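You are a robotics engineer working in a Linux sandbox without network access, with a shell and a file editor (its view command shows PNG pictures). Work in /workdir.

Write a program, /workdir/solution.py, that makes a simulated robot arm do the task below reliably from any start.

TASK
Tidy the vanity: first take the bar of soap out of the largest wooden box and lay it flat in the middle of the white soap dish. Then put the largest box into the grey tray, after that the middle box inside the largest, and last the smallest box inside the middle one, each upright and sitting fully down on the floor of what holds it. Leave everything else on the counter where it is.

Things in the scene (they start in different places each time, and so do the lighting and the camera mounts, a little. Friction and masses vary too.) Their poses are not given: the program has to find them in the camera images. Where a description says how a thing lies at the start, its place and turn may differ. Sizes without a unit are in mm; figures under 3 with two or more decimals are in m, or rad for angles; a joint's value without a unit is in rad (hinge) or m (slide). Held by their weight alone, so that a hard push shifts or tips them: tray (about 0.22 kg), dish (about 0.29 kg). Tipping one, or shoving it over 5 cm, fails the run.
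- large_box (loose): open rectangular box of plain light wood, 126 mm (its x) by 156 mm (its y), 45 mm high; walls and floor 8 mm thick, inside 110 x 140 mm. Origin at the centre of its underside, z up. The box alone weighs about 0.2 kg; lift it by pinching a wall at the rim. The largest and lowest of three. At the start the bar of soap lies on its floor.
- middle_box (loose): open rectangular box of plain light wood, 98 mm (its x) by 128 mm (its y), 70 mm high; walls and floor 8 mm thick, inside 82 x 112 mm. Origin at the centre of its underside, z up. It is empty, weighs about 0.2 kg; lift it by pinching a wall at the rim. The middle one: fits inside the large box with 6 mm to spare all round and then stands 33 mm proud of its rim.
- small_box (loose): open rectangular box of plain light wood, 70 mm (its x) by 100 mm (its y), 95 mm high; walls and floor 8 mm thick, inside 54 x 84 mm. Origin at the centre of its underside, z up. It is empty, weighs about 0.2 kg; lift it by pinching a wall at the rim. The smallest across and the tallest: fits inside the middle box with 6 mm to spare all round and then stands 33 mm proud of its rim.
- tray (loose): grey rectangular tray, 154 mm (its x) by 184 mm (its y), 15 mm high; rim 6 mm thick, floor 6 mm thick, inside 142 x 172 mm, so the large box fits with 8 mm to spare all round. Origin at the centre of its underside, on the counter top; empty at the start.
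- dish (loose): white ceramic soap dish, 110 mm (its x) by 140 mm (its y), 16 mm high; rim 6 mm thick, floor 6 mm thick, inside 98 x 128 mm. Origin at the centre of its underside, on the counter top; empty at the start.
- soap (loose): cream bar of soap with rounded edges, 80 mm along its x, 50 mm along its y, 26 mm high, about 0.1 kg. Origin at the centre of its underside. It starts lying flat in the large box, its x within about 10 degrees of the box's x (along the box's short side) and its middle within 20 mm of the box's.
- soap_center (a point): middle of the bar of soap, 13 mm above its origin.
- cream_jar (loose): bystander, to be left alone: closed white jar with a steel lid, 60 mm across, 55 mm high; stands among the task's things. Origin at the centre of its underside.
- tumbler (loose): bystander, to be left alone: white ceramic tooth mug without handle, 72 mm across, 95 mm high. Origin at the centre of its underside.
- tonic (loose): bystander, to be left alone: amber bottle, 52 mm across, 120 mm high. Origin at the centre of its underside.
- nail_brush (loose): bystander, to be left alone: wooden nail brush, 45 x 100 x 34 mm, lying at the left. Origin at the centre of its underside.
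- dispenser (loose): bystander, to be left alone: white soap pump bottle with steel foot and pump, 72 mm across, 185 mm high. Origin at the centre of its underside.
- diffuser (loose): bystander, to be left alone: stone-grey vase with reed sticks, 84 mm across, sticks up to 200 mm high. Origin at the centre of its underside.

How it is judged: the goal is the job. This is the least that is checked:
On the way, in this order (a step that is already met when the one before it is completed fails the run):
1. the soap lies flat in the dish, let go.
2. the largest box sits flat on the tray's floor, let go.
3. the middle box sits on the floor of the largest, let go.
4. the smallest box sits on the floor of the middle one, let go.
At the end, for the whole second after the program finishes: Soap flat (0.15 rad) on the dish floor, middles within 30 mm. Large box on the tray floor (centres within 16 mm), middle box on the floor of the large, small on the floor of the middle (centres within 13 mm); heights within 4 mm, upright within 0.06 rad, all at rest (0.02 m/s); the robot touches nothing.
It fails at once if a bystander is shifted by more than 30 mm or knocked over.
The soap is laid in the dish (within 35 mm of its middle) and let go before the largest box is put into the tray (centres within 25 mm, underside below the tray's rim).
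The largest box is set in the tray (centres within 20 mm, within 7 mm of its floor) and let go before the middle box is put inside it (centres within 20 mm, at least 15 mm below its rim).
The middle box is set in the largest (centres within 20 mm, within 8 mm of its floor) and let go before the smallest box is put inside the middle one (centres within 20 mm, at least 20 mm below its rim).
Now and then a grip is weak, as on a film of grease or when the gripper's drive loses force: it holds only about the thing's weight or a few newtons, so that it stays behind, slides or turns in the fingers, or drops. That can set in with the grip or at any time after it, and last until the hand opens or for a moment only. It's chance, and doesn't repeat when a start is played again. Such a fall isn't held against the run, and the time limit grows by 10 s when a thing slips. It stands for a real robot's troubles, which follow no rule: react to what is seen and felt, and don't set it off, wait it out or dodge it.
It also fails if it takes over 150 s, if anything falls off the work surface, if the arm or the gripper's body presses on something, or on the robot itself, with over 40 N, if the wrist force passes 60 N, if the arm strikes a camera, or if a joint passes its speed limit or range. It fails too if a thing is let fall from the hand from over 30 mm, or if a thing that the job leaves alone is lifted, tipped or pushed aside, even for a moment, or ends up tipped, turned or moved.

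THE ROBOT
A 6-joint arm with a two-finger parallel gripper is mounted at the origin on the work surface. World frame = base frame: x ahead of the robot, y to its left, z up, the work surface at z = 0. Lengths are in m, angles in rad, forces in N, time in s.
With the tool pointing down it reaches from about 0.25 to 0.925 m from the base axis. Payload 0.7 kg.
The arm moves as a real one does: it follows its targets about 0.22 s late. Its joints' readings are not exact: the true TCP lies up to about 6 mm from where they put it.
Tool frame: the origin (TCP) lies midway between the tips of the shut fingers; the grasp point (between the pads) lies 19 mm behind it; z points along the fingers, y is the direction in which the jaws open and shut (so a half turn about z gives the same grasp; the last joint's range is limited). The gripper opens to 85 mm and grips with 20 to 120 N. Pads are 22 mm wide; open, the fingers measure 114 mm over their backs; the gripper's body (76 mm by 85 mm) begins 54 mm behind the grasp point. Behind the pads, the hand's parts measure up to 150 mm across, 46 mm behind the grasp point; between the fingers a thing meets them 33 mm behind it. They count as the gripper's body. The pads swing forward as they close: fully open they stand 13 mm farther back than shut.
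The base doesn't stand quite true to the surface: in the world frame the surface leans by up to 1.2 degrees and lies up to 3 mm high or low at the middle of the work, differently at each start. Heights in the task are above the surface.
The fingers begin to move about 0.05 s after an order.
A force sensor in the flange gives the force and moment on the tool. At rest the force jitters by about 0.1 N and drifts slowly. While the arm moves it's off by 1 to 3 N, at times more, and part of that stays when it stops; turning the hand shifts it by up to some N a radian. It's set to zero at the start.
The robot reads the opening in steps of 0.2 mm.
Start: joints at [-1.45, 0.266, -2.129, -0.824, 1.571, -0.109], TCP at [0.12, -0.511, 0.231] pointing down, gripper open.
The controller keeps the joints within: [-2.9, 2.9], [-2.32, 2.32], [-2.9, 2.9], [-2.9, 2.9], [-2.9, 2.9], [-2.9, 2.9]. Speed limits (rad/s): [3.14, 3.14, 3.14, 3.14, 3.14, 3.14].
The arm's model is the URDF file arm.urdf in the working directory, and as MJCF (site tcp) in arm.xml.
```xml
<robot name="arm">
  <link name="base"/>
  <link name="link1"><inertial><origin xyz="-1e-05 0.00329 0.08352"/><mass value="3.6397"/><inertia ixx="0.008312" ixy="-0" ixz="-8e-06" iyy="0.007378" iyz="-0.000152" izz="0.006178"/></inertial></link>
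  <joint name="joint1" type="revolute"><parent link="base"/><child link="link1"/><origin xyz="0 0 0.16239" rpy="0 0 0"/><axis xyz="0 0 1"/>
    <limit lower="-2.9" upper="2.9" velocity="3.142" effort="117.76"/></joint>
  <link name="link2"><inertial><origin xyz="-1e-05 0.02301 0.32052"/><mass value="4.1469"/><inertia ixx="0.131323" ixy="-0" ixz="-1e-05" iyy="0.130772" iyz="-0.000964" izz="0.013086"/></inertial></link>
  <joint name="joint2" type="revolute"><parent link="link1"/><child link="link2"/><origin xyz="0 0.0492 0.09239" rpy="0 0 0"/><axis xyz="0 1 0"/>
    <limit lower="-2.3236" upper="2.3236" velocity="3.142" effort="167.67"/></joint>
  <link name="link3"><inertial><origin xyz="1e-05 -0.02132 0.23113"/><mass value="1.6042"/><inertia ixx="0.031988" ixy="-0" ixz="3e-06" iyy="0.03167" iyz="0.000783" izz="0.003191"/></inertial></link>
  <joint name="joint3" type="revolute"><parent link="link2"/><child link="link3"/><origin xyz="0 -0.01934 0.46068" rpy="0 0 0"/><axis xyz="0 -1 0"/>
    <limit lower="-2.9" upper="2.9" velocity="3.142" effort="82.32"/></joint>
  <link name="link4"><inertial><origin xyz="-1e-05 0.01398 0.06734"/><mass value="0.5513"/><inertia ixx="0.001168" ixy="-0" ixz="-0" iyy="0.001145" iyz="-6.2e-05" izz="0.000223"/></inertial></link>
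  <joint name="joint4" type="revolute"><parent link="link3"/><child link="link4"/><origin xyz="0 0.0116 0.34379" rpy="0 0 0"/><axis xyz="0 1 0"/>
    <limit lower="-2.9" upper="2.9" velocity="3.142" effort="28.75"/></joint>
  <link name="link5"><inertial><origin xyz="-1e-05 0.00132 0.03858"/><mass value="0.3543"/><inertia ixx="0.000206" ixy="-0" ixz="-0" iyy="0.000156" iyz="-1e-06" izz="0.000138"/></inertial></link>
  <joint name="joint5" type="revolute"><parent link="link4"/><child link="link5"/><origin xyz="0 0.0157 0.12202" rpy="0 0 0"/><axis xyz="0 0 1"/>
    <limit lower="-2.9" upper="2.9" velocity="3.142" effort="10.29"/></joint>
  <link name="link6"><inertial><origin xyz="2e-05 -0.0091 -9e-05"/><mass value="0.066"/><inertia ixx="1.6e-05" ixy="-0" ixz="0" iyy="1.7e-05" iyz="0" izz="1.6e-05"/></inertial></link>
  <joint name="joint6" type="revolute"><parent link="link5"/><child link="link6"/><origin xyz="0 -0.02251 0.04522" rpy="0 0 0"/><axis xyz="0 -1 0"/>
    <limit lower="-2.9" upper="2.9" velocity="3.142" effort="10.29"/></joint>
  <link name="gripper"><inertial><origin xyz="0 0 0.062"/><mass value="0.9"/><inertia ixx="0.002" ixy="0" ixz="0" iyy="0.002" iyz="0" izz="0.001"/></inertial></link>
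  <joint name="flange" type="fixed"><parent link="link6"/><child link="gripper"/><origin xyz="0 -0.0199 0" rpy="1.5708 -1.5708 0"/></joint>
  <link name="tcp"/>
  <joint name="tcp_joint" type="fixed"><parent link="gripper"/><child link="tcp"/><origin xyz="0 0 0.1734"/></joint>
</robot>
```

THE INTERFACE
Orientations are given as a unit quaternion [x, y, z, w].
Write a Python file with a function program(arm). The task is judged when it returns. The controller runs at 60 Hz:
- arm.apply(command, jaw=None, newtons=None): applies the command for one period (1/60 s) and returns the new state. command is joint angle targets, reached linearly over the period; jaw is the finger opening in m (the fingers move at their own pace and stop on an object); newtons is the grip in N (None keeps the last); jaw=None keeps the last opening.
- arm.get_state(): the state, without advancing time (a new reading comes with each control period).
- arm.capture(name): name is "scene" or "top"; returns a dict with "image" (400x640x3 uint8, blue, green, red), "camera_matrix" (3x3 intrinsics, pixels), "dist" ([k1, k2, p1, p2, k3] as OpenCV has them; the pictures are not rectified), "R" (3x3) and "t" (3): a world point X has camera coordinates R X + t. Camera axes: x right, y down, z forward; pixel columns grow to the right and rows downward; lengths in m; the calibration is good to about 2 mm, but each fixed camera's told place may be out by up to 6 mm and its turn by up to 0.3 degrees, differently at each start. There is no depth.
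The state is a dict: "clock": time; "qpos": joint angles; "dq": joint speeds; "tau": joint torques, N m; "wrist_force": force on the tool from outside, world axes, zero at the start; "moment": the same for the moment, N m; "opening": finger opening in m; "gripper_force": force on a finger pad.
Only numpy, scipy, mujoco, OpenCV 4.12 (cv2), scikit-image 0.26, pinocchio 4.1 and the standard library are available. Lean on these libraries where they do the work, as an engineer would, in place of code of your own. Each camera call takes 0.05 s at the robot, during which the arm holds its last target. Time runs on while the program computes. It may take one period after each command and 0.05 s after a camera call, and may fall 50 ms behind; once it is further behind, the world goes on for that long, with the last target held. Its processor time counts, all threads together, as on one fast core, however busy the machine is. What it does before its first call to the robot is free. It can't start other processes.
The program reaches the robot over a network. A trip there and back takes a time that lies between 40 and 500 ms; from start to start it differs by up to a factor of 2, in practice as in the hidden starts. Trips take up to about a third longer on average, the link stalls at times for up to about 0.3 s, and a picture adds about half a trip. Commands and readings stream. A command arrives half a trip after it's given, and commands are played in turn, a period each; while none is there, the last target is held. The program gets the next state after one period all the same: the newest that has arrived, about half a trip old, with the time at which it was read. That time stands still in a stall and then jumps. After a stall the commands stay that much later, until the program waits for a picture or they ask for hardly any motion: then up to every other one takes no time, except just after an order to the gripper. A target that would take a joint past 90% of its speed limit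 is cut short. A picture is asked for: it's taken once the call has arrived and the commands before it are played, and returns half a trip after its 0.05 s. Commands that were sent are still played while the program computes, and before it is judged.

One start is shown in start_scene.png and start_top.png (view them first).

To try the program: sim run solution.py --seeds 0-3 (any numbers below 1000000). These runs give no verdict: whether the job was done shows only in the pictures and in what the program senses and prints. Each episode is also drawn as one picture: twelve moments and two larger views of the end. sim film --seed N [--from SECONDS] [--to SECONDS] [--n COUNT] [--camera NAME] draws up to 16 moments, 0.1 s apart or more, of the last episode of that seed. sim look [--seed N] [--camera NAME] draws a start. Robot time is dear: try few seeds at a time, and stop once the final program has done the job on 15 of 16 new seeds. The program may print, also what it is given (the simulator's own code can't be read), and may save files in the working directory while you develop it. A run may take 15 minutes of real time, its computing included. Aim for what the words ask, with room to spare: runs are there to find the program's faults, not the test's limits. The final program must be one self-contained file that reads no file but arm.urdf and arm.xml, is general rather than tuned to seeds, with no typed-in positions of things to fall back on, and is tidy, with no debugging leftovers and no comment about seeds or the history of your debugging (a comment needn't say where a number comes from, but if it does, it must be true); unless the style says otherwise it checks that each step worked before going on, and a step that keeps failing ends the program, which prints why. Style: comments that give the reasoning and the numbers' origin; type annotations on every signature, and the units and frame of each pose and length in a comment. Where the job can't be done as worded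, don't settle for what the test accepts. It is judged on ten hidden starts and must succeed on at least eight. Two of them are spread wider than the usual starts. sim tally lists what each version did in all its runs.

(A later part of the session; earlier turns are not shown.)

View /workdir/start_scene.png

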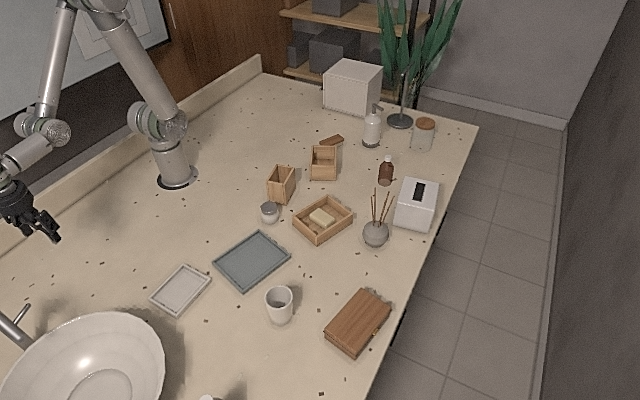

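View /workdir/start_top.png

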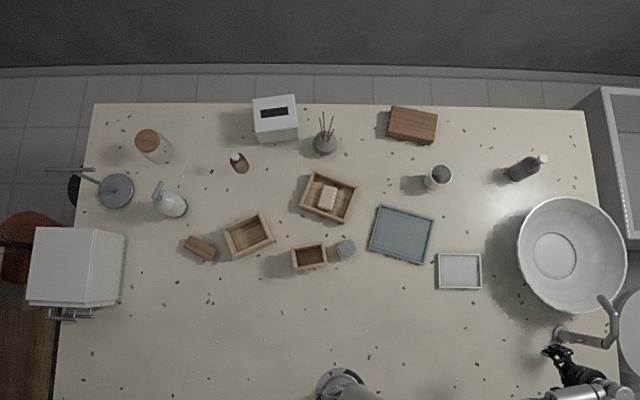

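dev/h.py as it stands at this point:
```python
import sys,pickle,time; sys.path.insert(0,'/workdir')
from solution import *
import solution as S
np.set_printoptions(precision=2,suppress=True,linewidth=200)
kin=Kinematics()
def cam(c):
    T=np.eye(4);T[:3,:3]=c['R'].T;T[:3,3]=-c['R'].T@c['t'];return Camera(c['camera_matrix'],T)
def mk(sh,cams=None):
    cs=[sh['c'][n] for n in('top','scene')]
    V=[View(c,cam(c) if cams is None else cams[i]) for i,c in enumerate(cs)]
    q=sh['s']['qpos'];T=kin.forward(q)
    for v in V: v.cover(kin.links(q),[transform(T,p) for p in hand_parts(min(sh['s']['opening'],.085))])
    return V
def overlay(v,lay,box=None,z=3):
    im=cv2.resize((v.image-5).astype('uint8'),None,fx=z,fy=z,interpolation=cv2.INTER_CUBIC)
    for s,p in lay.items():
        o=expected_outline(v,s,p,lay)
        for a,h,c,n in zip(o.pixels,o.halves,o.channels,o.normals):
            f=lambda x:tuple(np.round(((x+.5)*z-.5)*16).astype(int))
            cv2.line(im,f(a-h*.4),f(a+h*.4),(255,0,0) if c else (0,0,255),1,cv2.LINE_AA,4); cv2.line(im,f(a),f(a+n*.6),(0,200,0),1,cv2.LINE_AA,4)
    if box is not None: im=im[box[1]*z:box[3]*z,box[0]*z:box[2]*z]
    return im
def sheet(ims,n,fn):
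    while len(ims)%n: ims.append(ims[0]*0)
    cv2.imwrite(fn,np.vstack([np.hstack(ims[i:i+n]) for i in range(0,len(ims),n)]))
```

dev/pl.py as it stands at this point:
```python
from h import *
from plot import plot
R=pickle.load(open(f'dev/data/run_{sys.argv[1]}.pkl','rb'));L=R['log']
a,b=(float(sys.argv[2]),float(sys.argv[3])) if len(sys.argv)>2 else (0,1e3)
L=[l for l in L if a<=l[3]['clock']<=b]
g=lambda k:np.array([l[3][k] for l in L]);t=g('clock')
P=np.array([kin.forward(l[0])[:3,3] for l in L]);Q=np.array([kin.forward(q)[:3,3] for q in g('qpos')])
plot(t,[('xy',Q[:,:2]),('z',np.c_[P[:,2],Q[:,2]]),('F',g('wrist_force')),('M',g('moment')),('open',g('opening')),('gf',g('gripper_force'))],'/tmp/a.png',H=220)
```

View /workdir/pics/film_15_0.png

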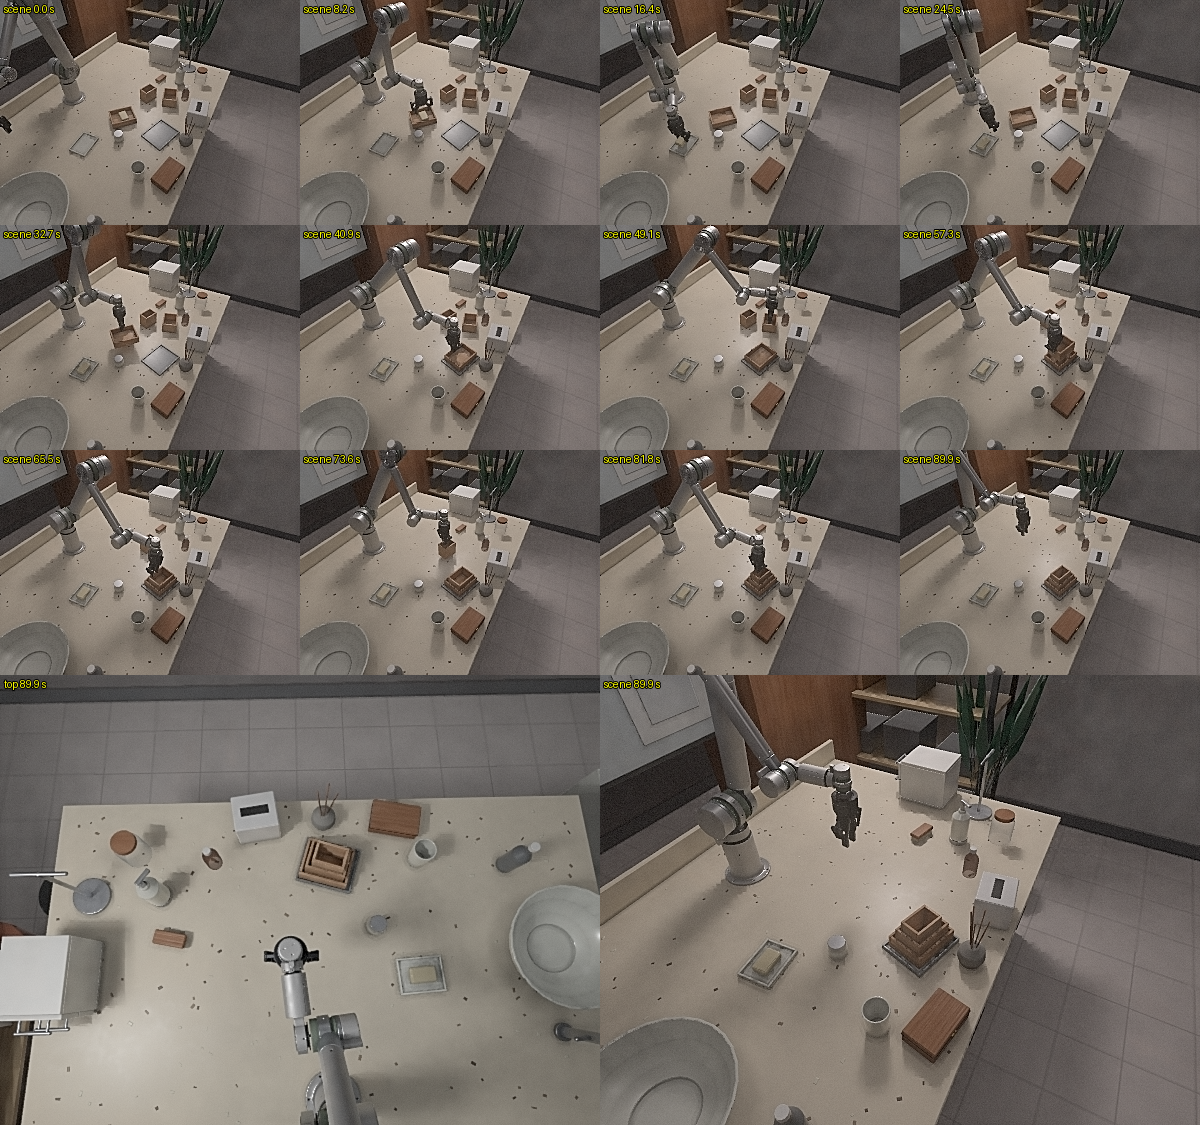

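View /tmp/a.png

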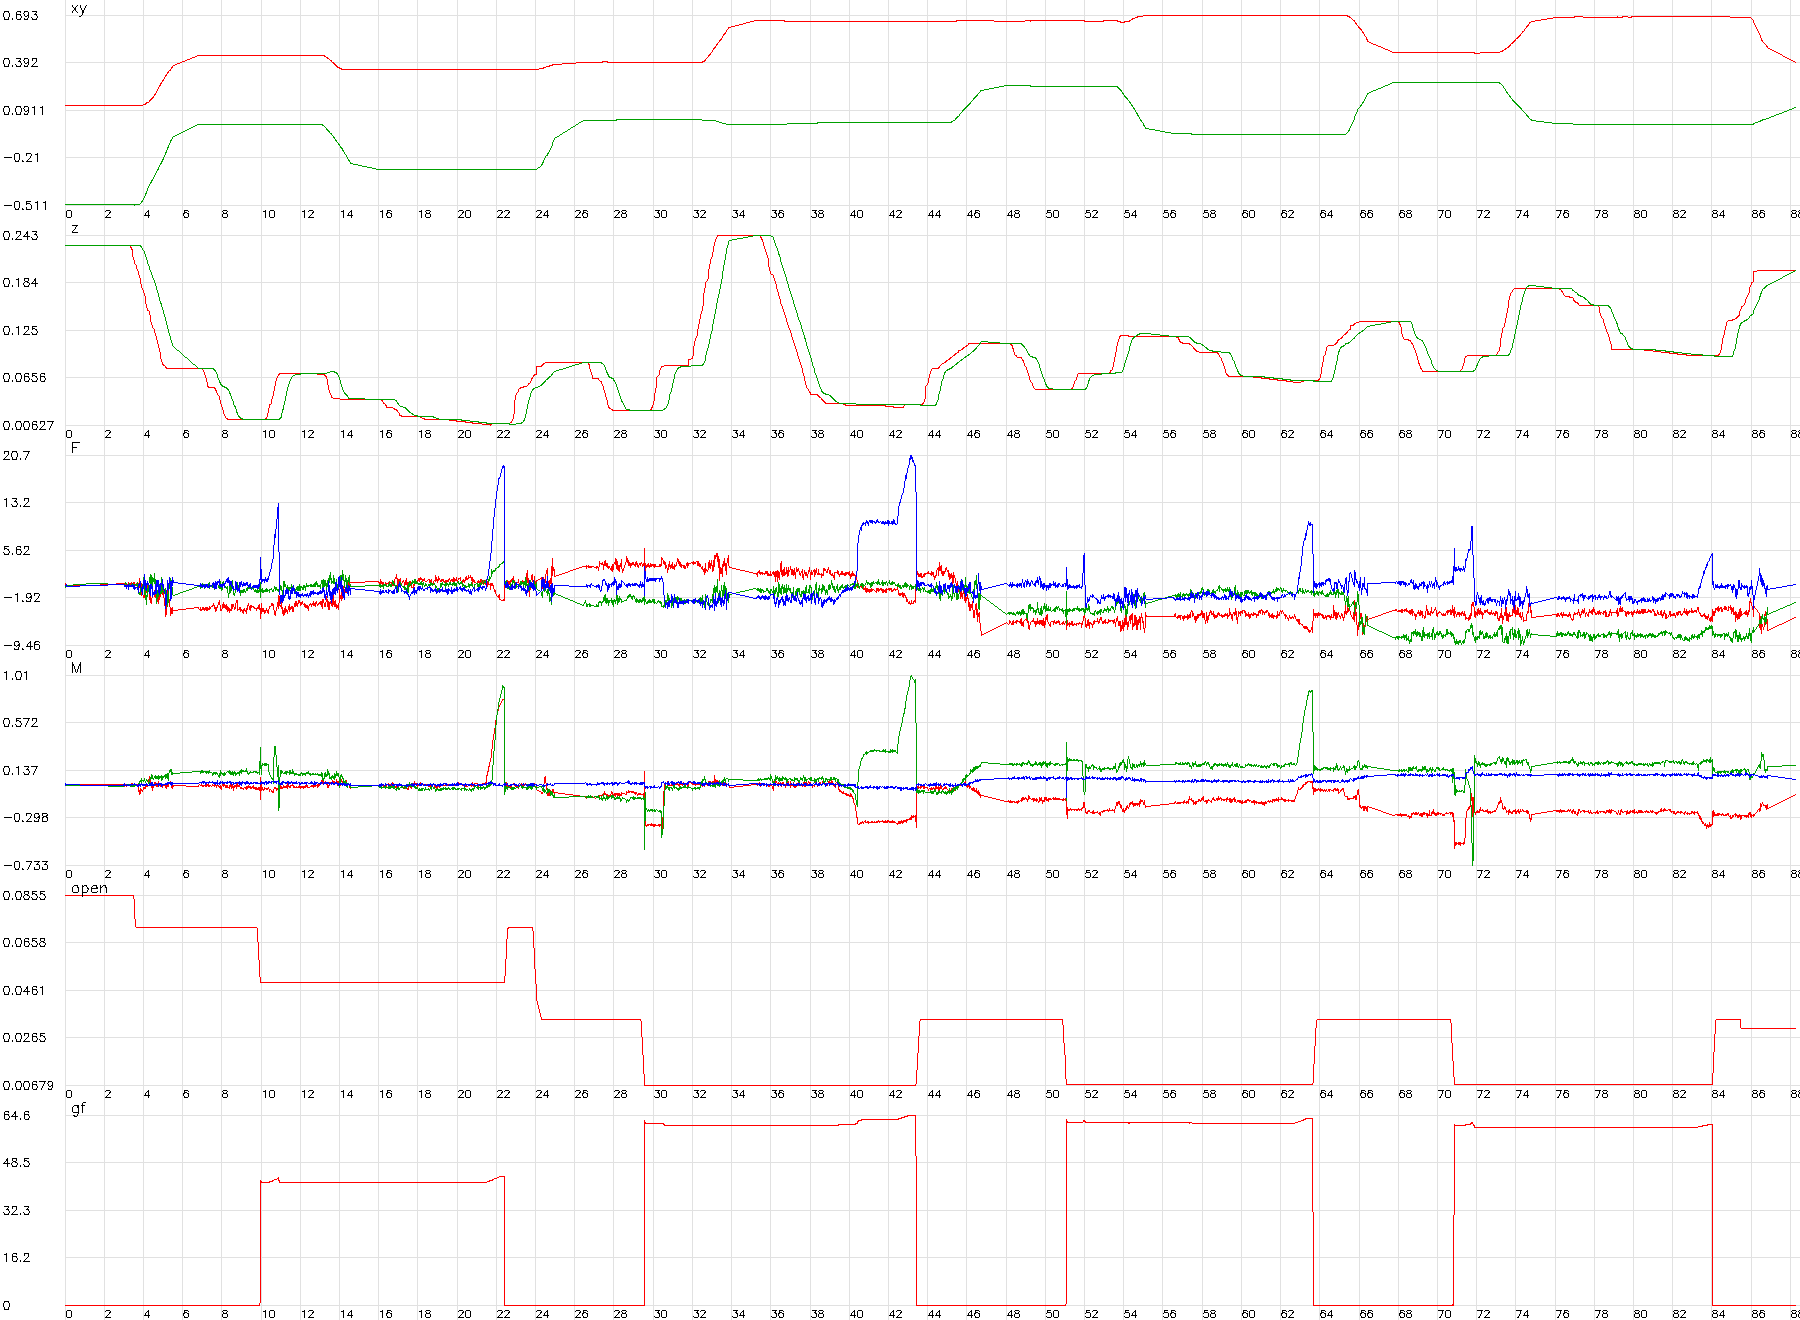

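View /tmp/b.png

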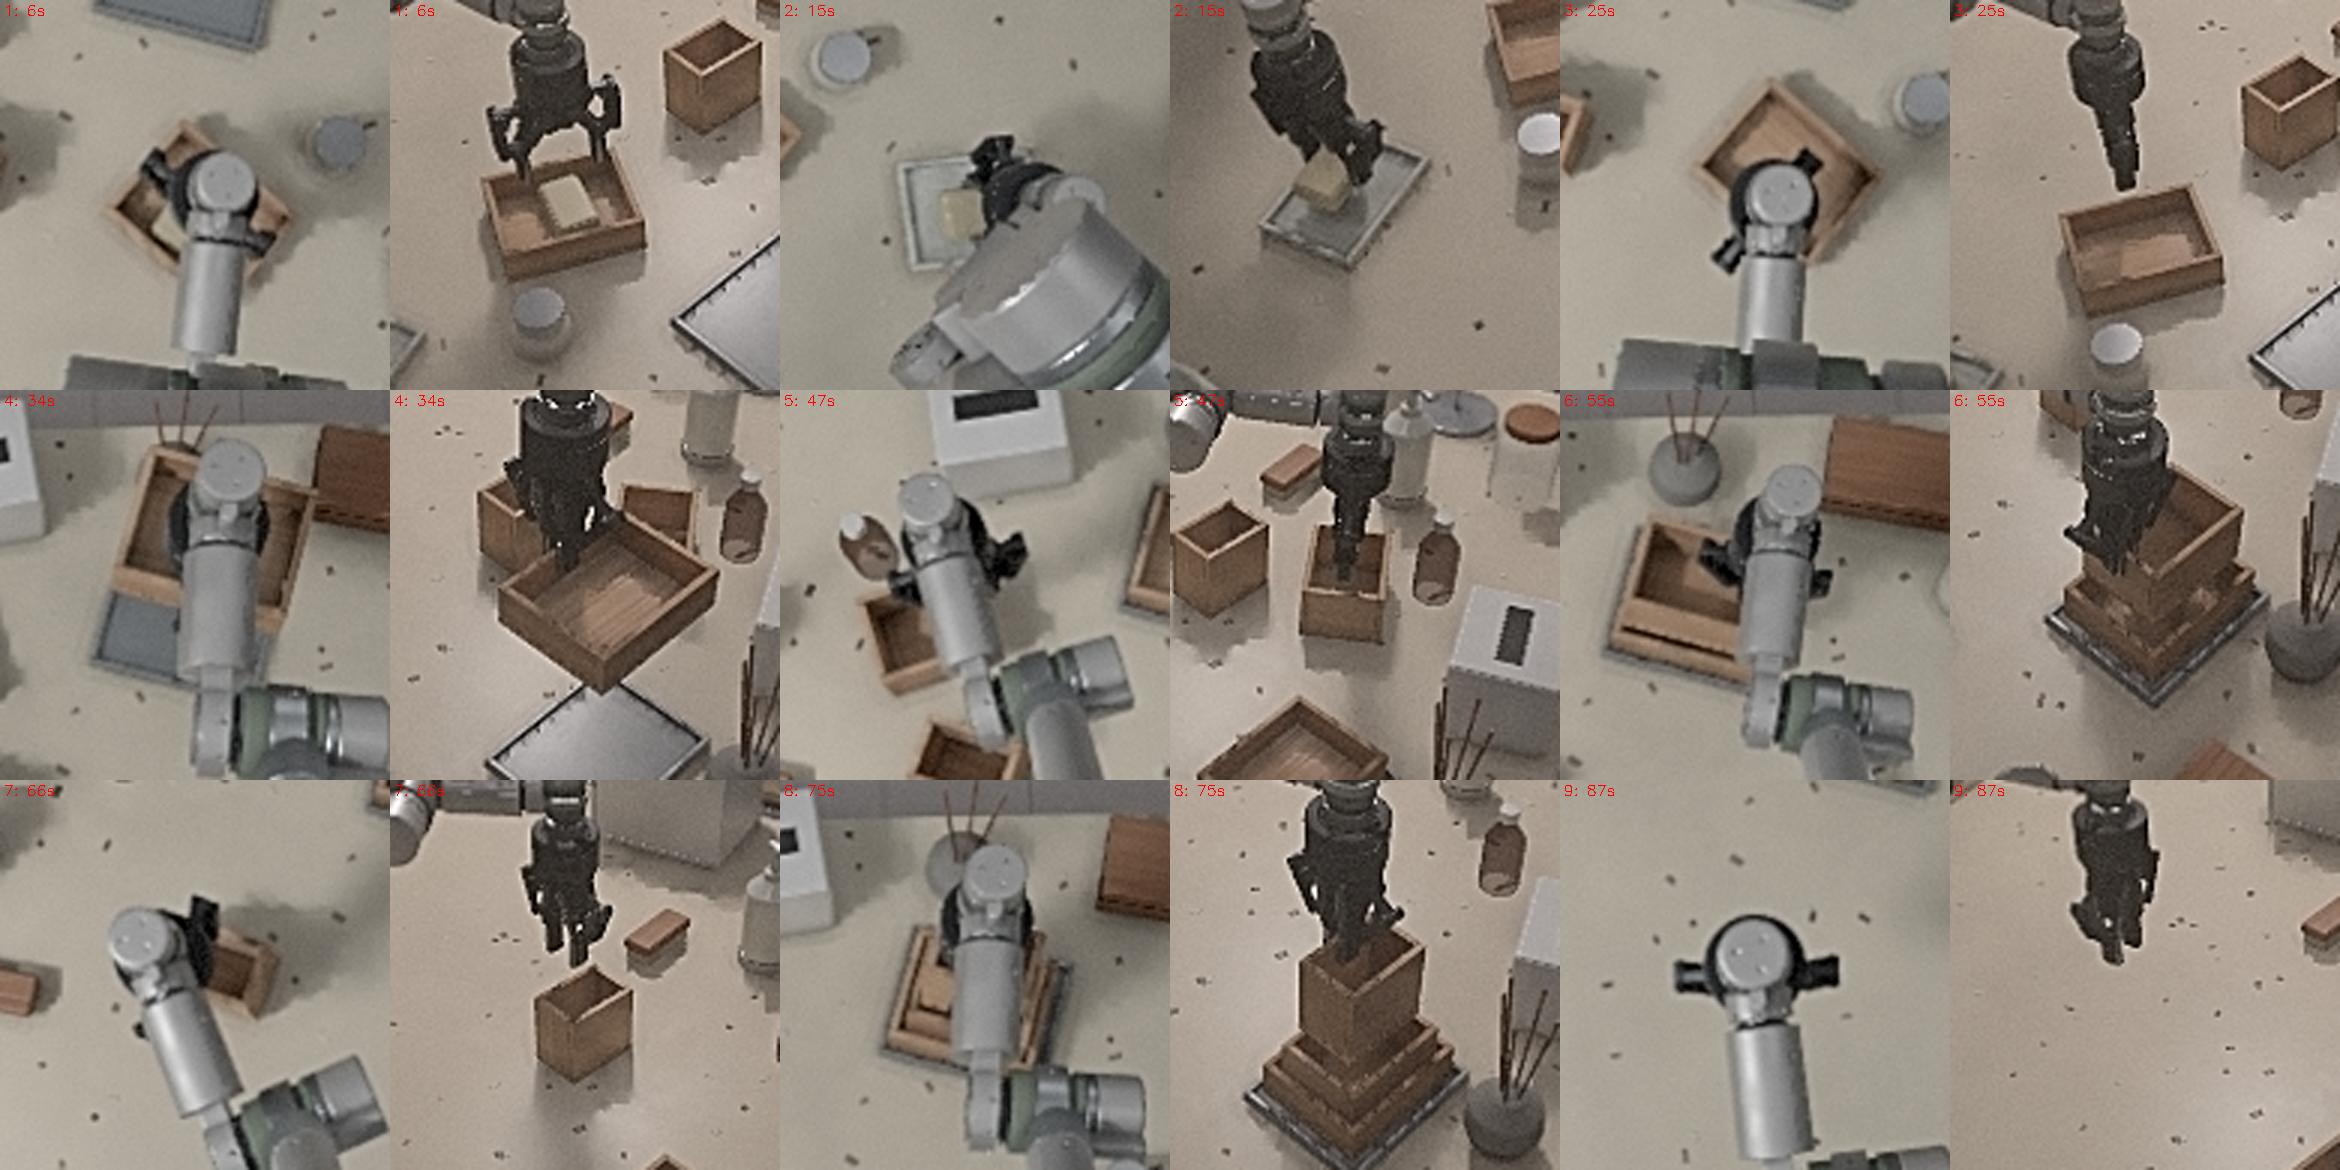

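```bash
cd /workdir; cat > dev/t5.py <<'E'
from h import *
for n in ('1d54c','45054'):
    L=pickle.load(open(f'dev/data/run_{n}.pkl','rb'))['log']
    P=np.array([kin.forward(l[0])[:3,3] for l in L]);Q=np.array([kin.forward(l[3]['qpos'])[:3,3] for l in L])
    v=np.linalg.norm(np.diff(P,axis=0),axis=1)
    for i in range(30,len(v)-80):
        if v[i-1]>2e-6 and v[i:i+45].max()<2e-6 and v[i-30:i].max()>5e-4:
            print(f"{L[i][3]['clock']:.1f}",np.array([np.linalg.norm(Q[j]-P[i])*1e3 for j in range(i,i+80,5) if v[i:j+1].max()<2e-6]))
E
python dev/t5.py; python dev/pl.py 1d54c 9.5 14
```

View /tmp/a.png

```text
8.4 [33.79 28.91 27.03 21.92 13.04  7.15  3.87  2.18  1.7   1.54  1.46  1.18  0.66  0.59  0.4   0.23]
11.0 [53.05 45.18 37.04 26.8  18.   10.87  6.07  3.49  2.29  1.56  1.25  1.01  0.89  0.82  0.79  0.77]
28.0 [37.95 35.17 30.16 24.15 17.82 10.53 10.53 10.53 10.53  0.95  0.56  0.39  0.3   0.23  0.21  0.21]
30.6 [53.49 50.83 47.72 40.42 28.27 22.09 13.95  5.66  3.62  2.15  1.58  1.26  1.07  0.9 ]
49.6 [37.14 33.07 25.1  18.74 13.11 11.92  6.74  3.23  1.57  0.91  0.46  0.36  0.26  0.15  0.11  0.11]
51.8 [19.73 19.72 19.75 19.24 15.08 13.32 10.4   5.79  2.7   2.28  1.99  1.89  1.58  1.14]
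69.3 [36.55 32.35 23.99 18.21 10.07  6.71  3.82  1.52  0.88  0.83  0.69  0.58  0.55  0.54  0.53  0.52]
71.6 [19.35 19.39 19.49 19.04 17.09 12.16  7.72  3.99  2.28  1.54]
78.9 [49.12 28.93 23.46 20.19 19.2  18.91 14.47  9.42  3.36  1.57  0.76  0.56]
9.9 [39.25 36.09 30.04 24.07 16.43 10.41  7.35  3.84  1.9   1.    0.72  0.62  0.58  0.57  0.58  0.58]
12.6 [56.76 56.73 54.69 54.17 46.36 36.3  20.24 12.16  6.34  2.97  1.68  1.14  0.87]
30.4 [39.85 37.89 32.37 27.37 21.35 15.04 13.21  8.21  4.13  0.94  0.5   0.37  0.28  0.2   0.14  0.11]
33.0 [19.77 19.78 19.79 19.79 19.78 18.39 11.84  6.43  3.03  1.48  0.93  0.93  0.84]
53.2 [39.21 35.86 31.15 27.7  22.08 15.68 13.81  8.7   4.45  1.04  0.67  0.49  0.4   0.29  0.25  0.22]
55.7 [19.71 19.73 19.76 19.78 19.96 19.34 16.2  10.66  6.32  4.47  4.03  2.56]
63.8 [30.99 30.87 30.44 27.61 23.47 17.92 11.97  7.23  3.5   1.41  0.72  0.53]
77.4 [39.77 36.46 32.83 28.81 23.18 16.92  9.76  5.16  2.37  1.1   0.73  0.5   0.37  0.28  0.2   0.13]
79.9 [19.76 19.76 19.76 19.87 19.69 18.94 15.38 10.9   6.48  3.43  1.78]
90.0 [52.82 41.16 33.48 26.94 20.38 13.97  8.84  4.57  2.1   1.34  0.76]
```

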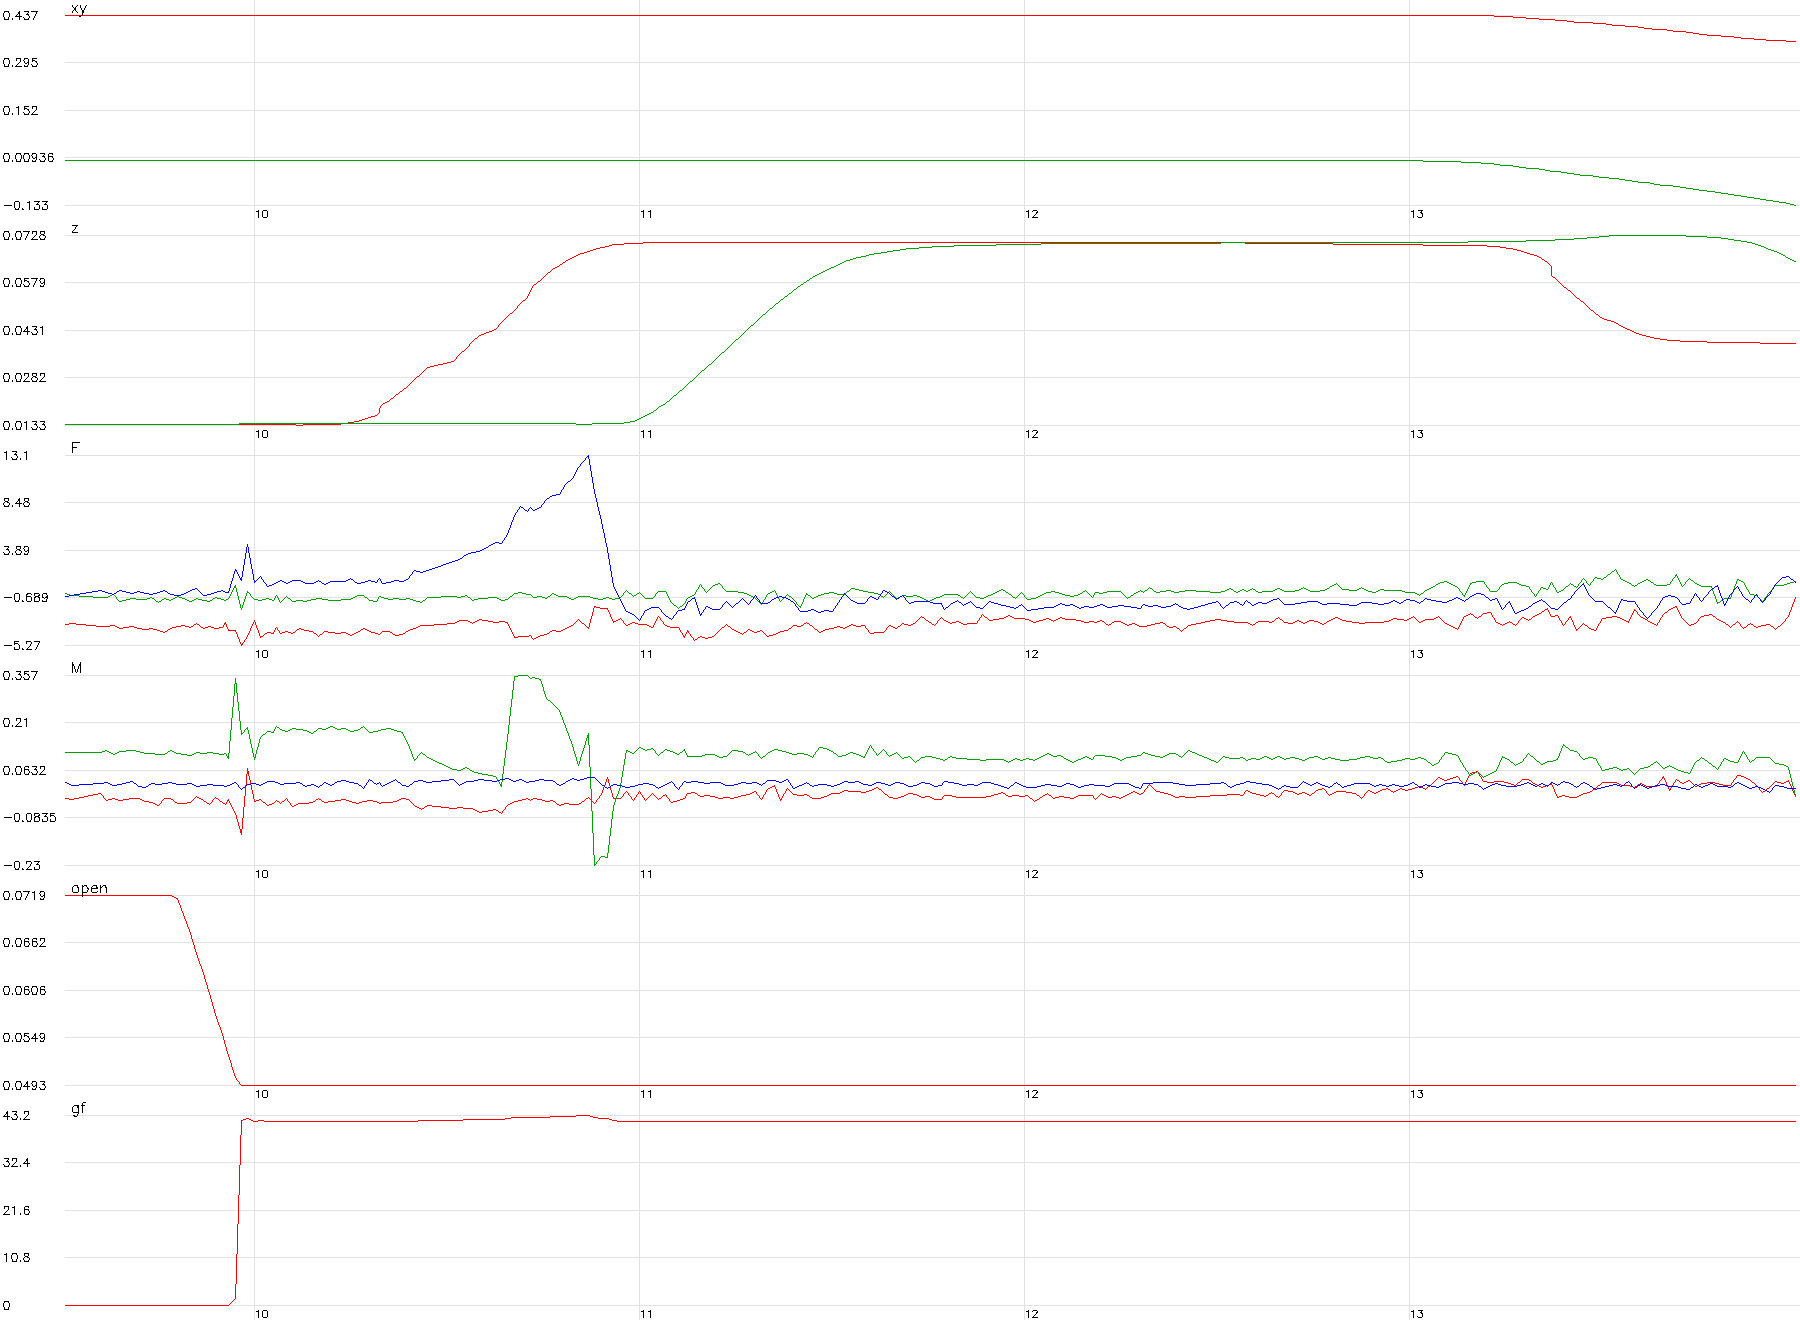

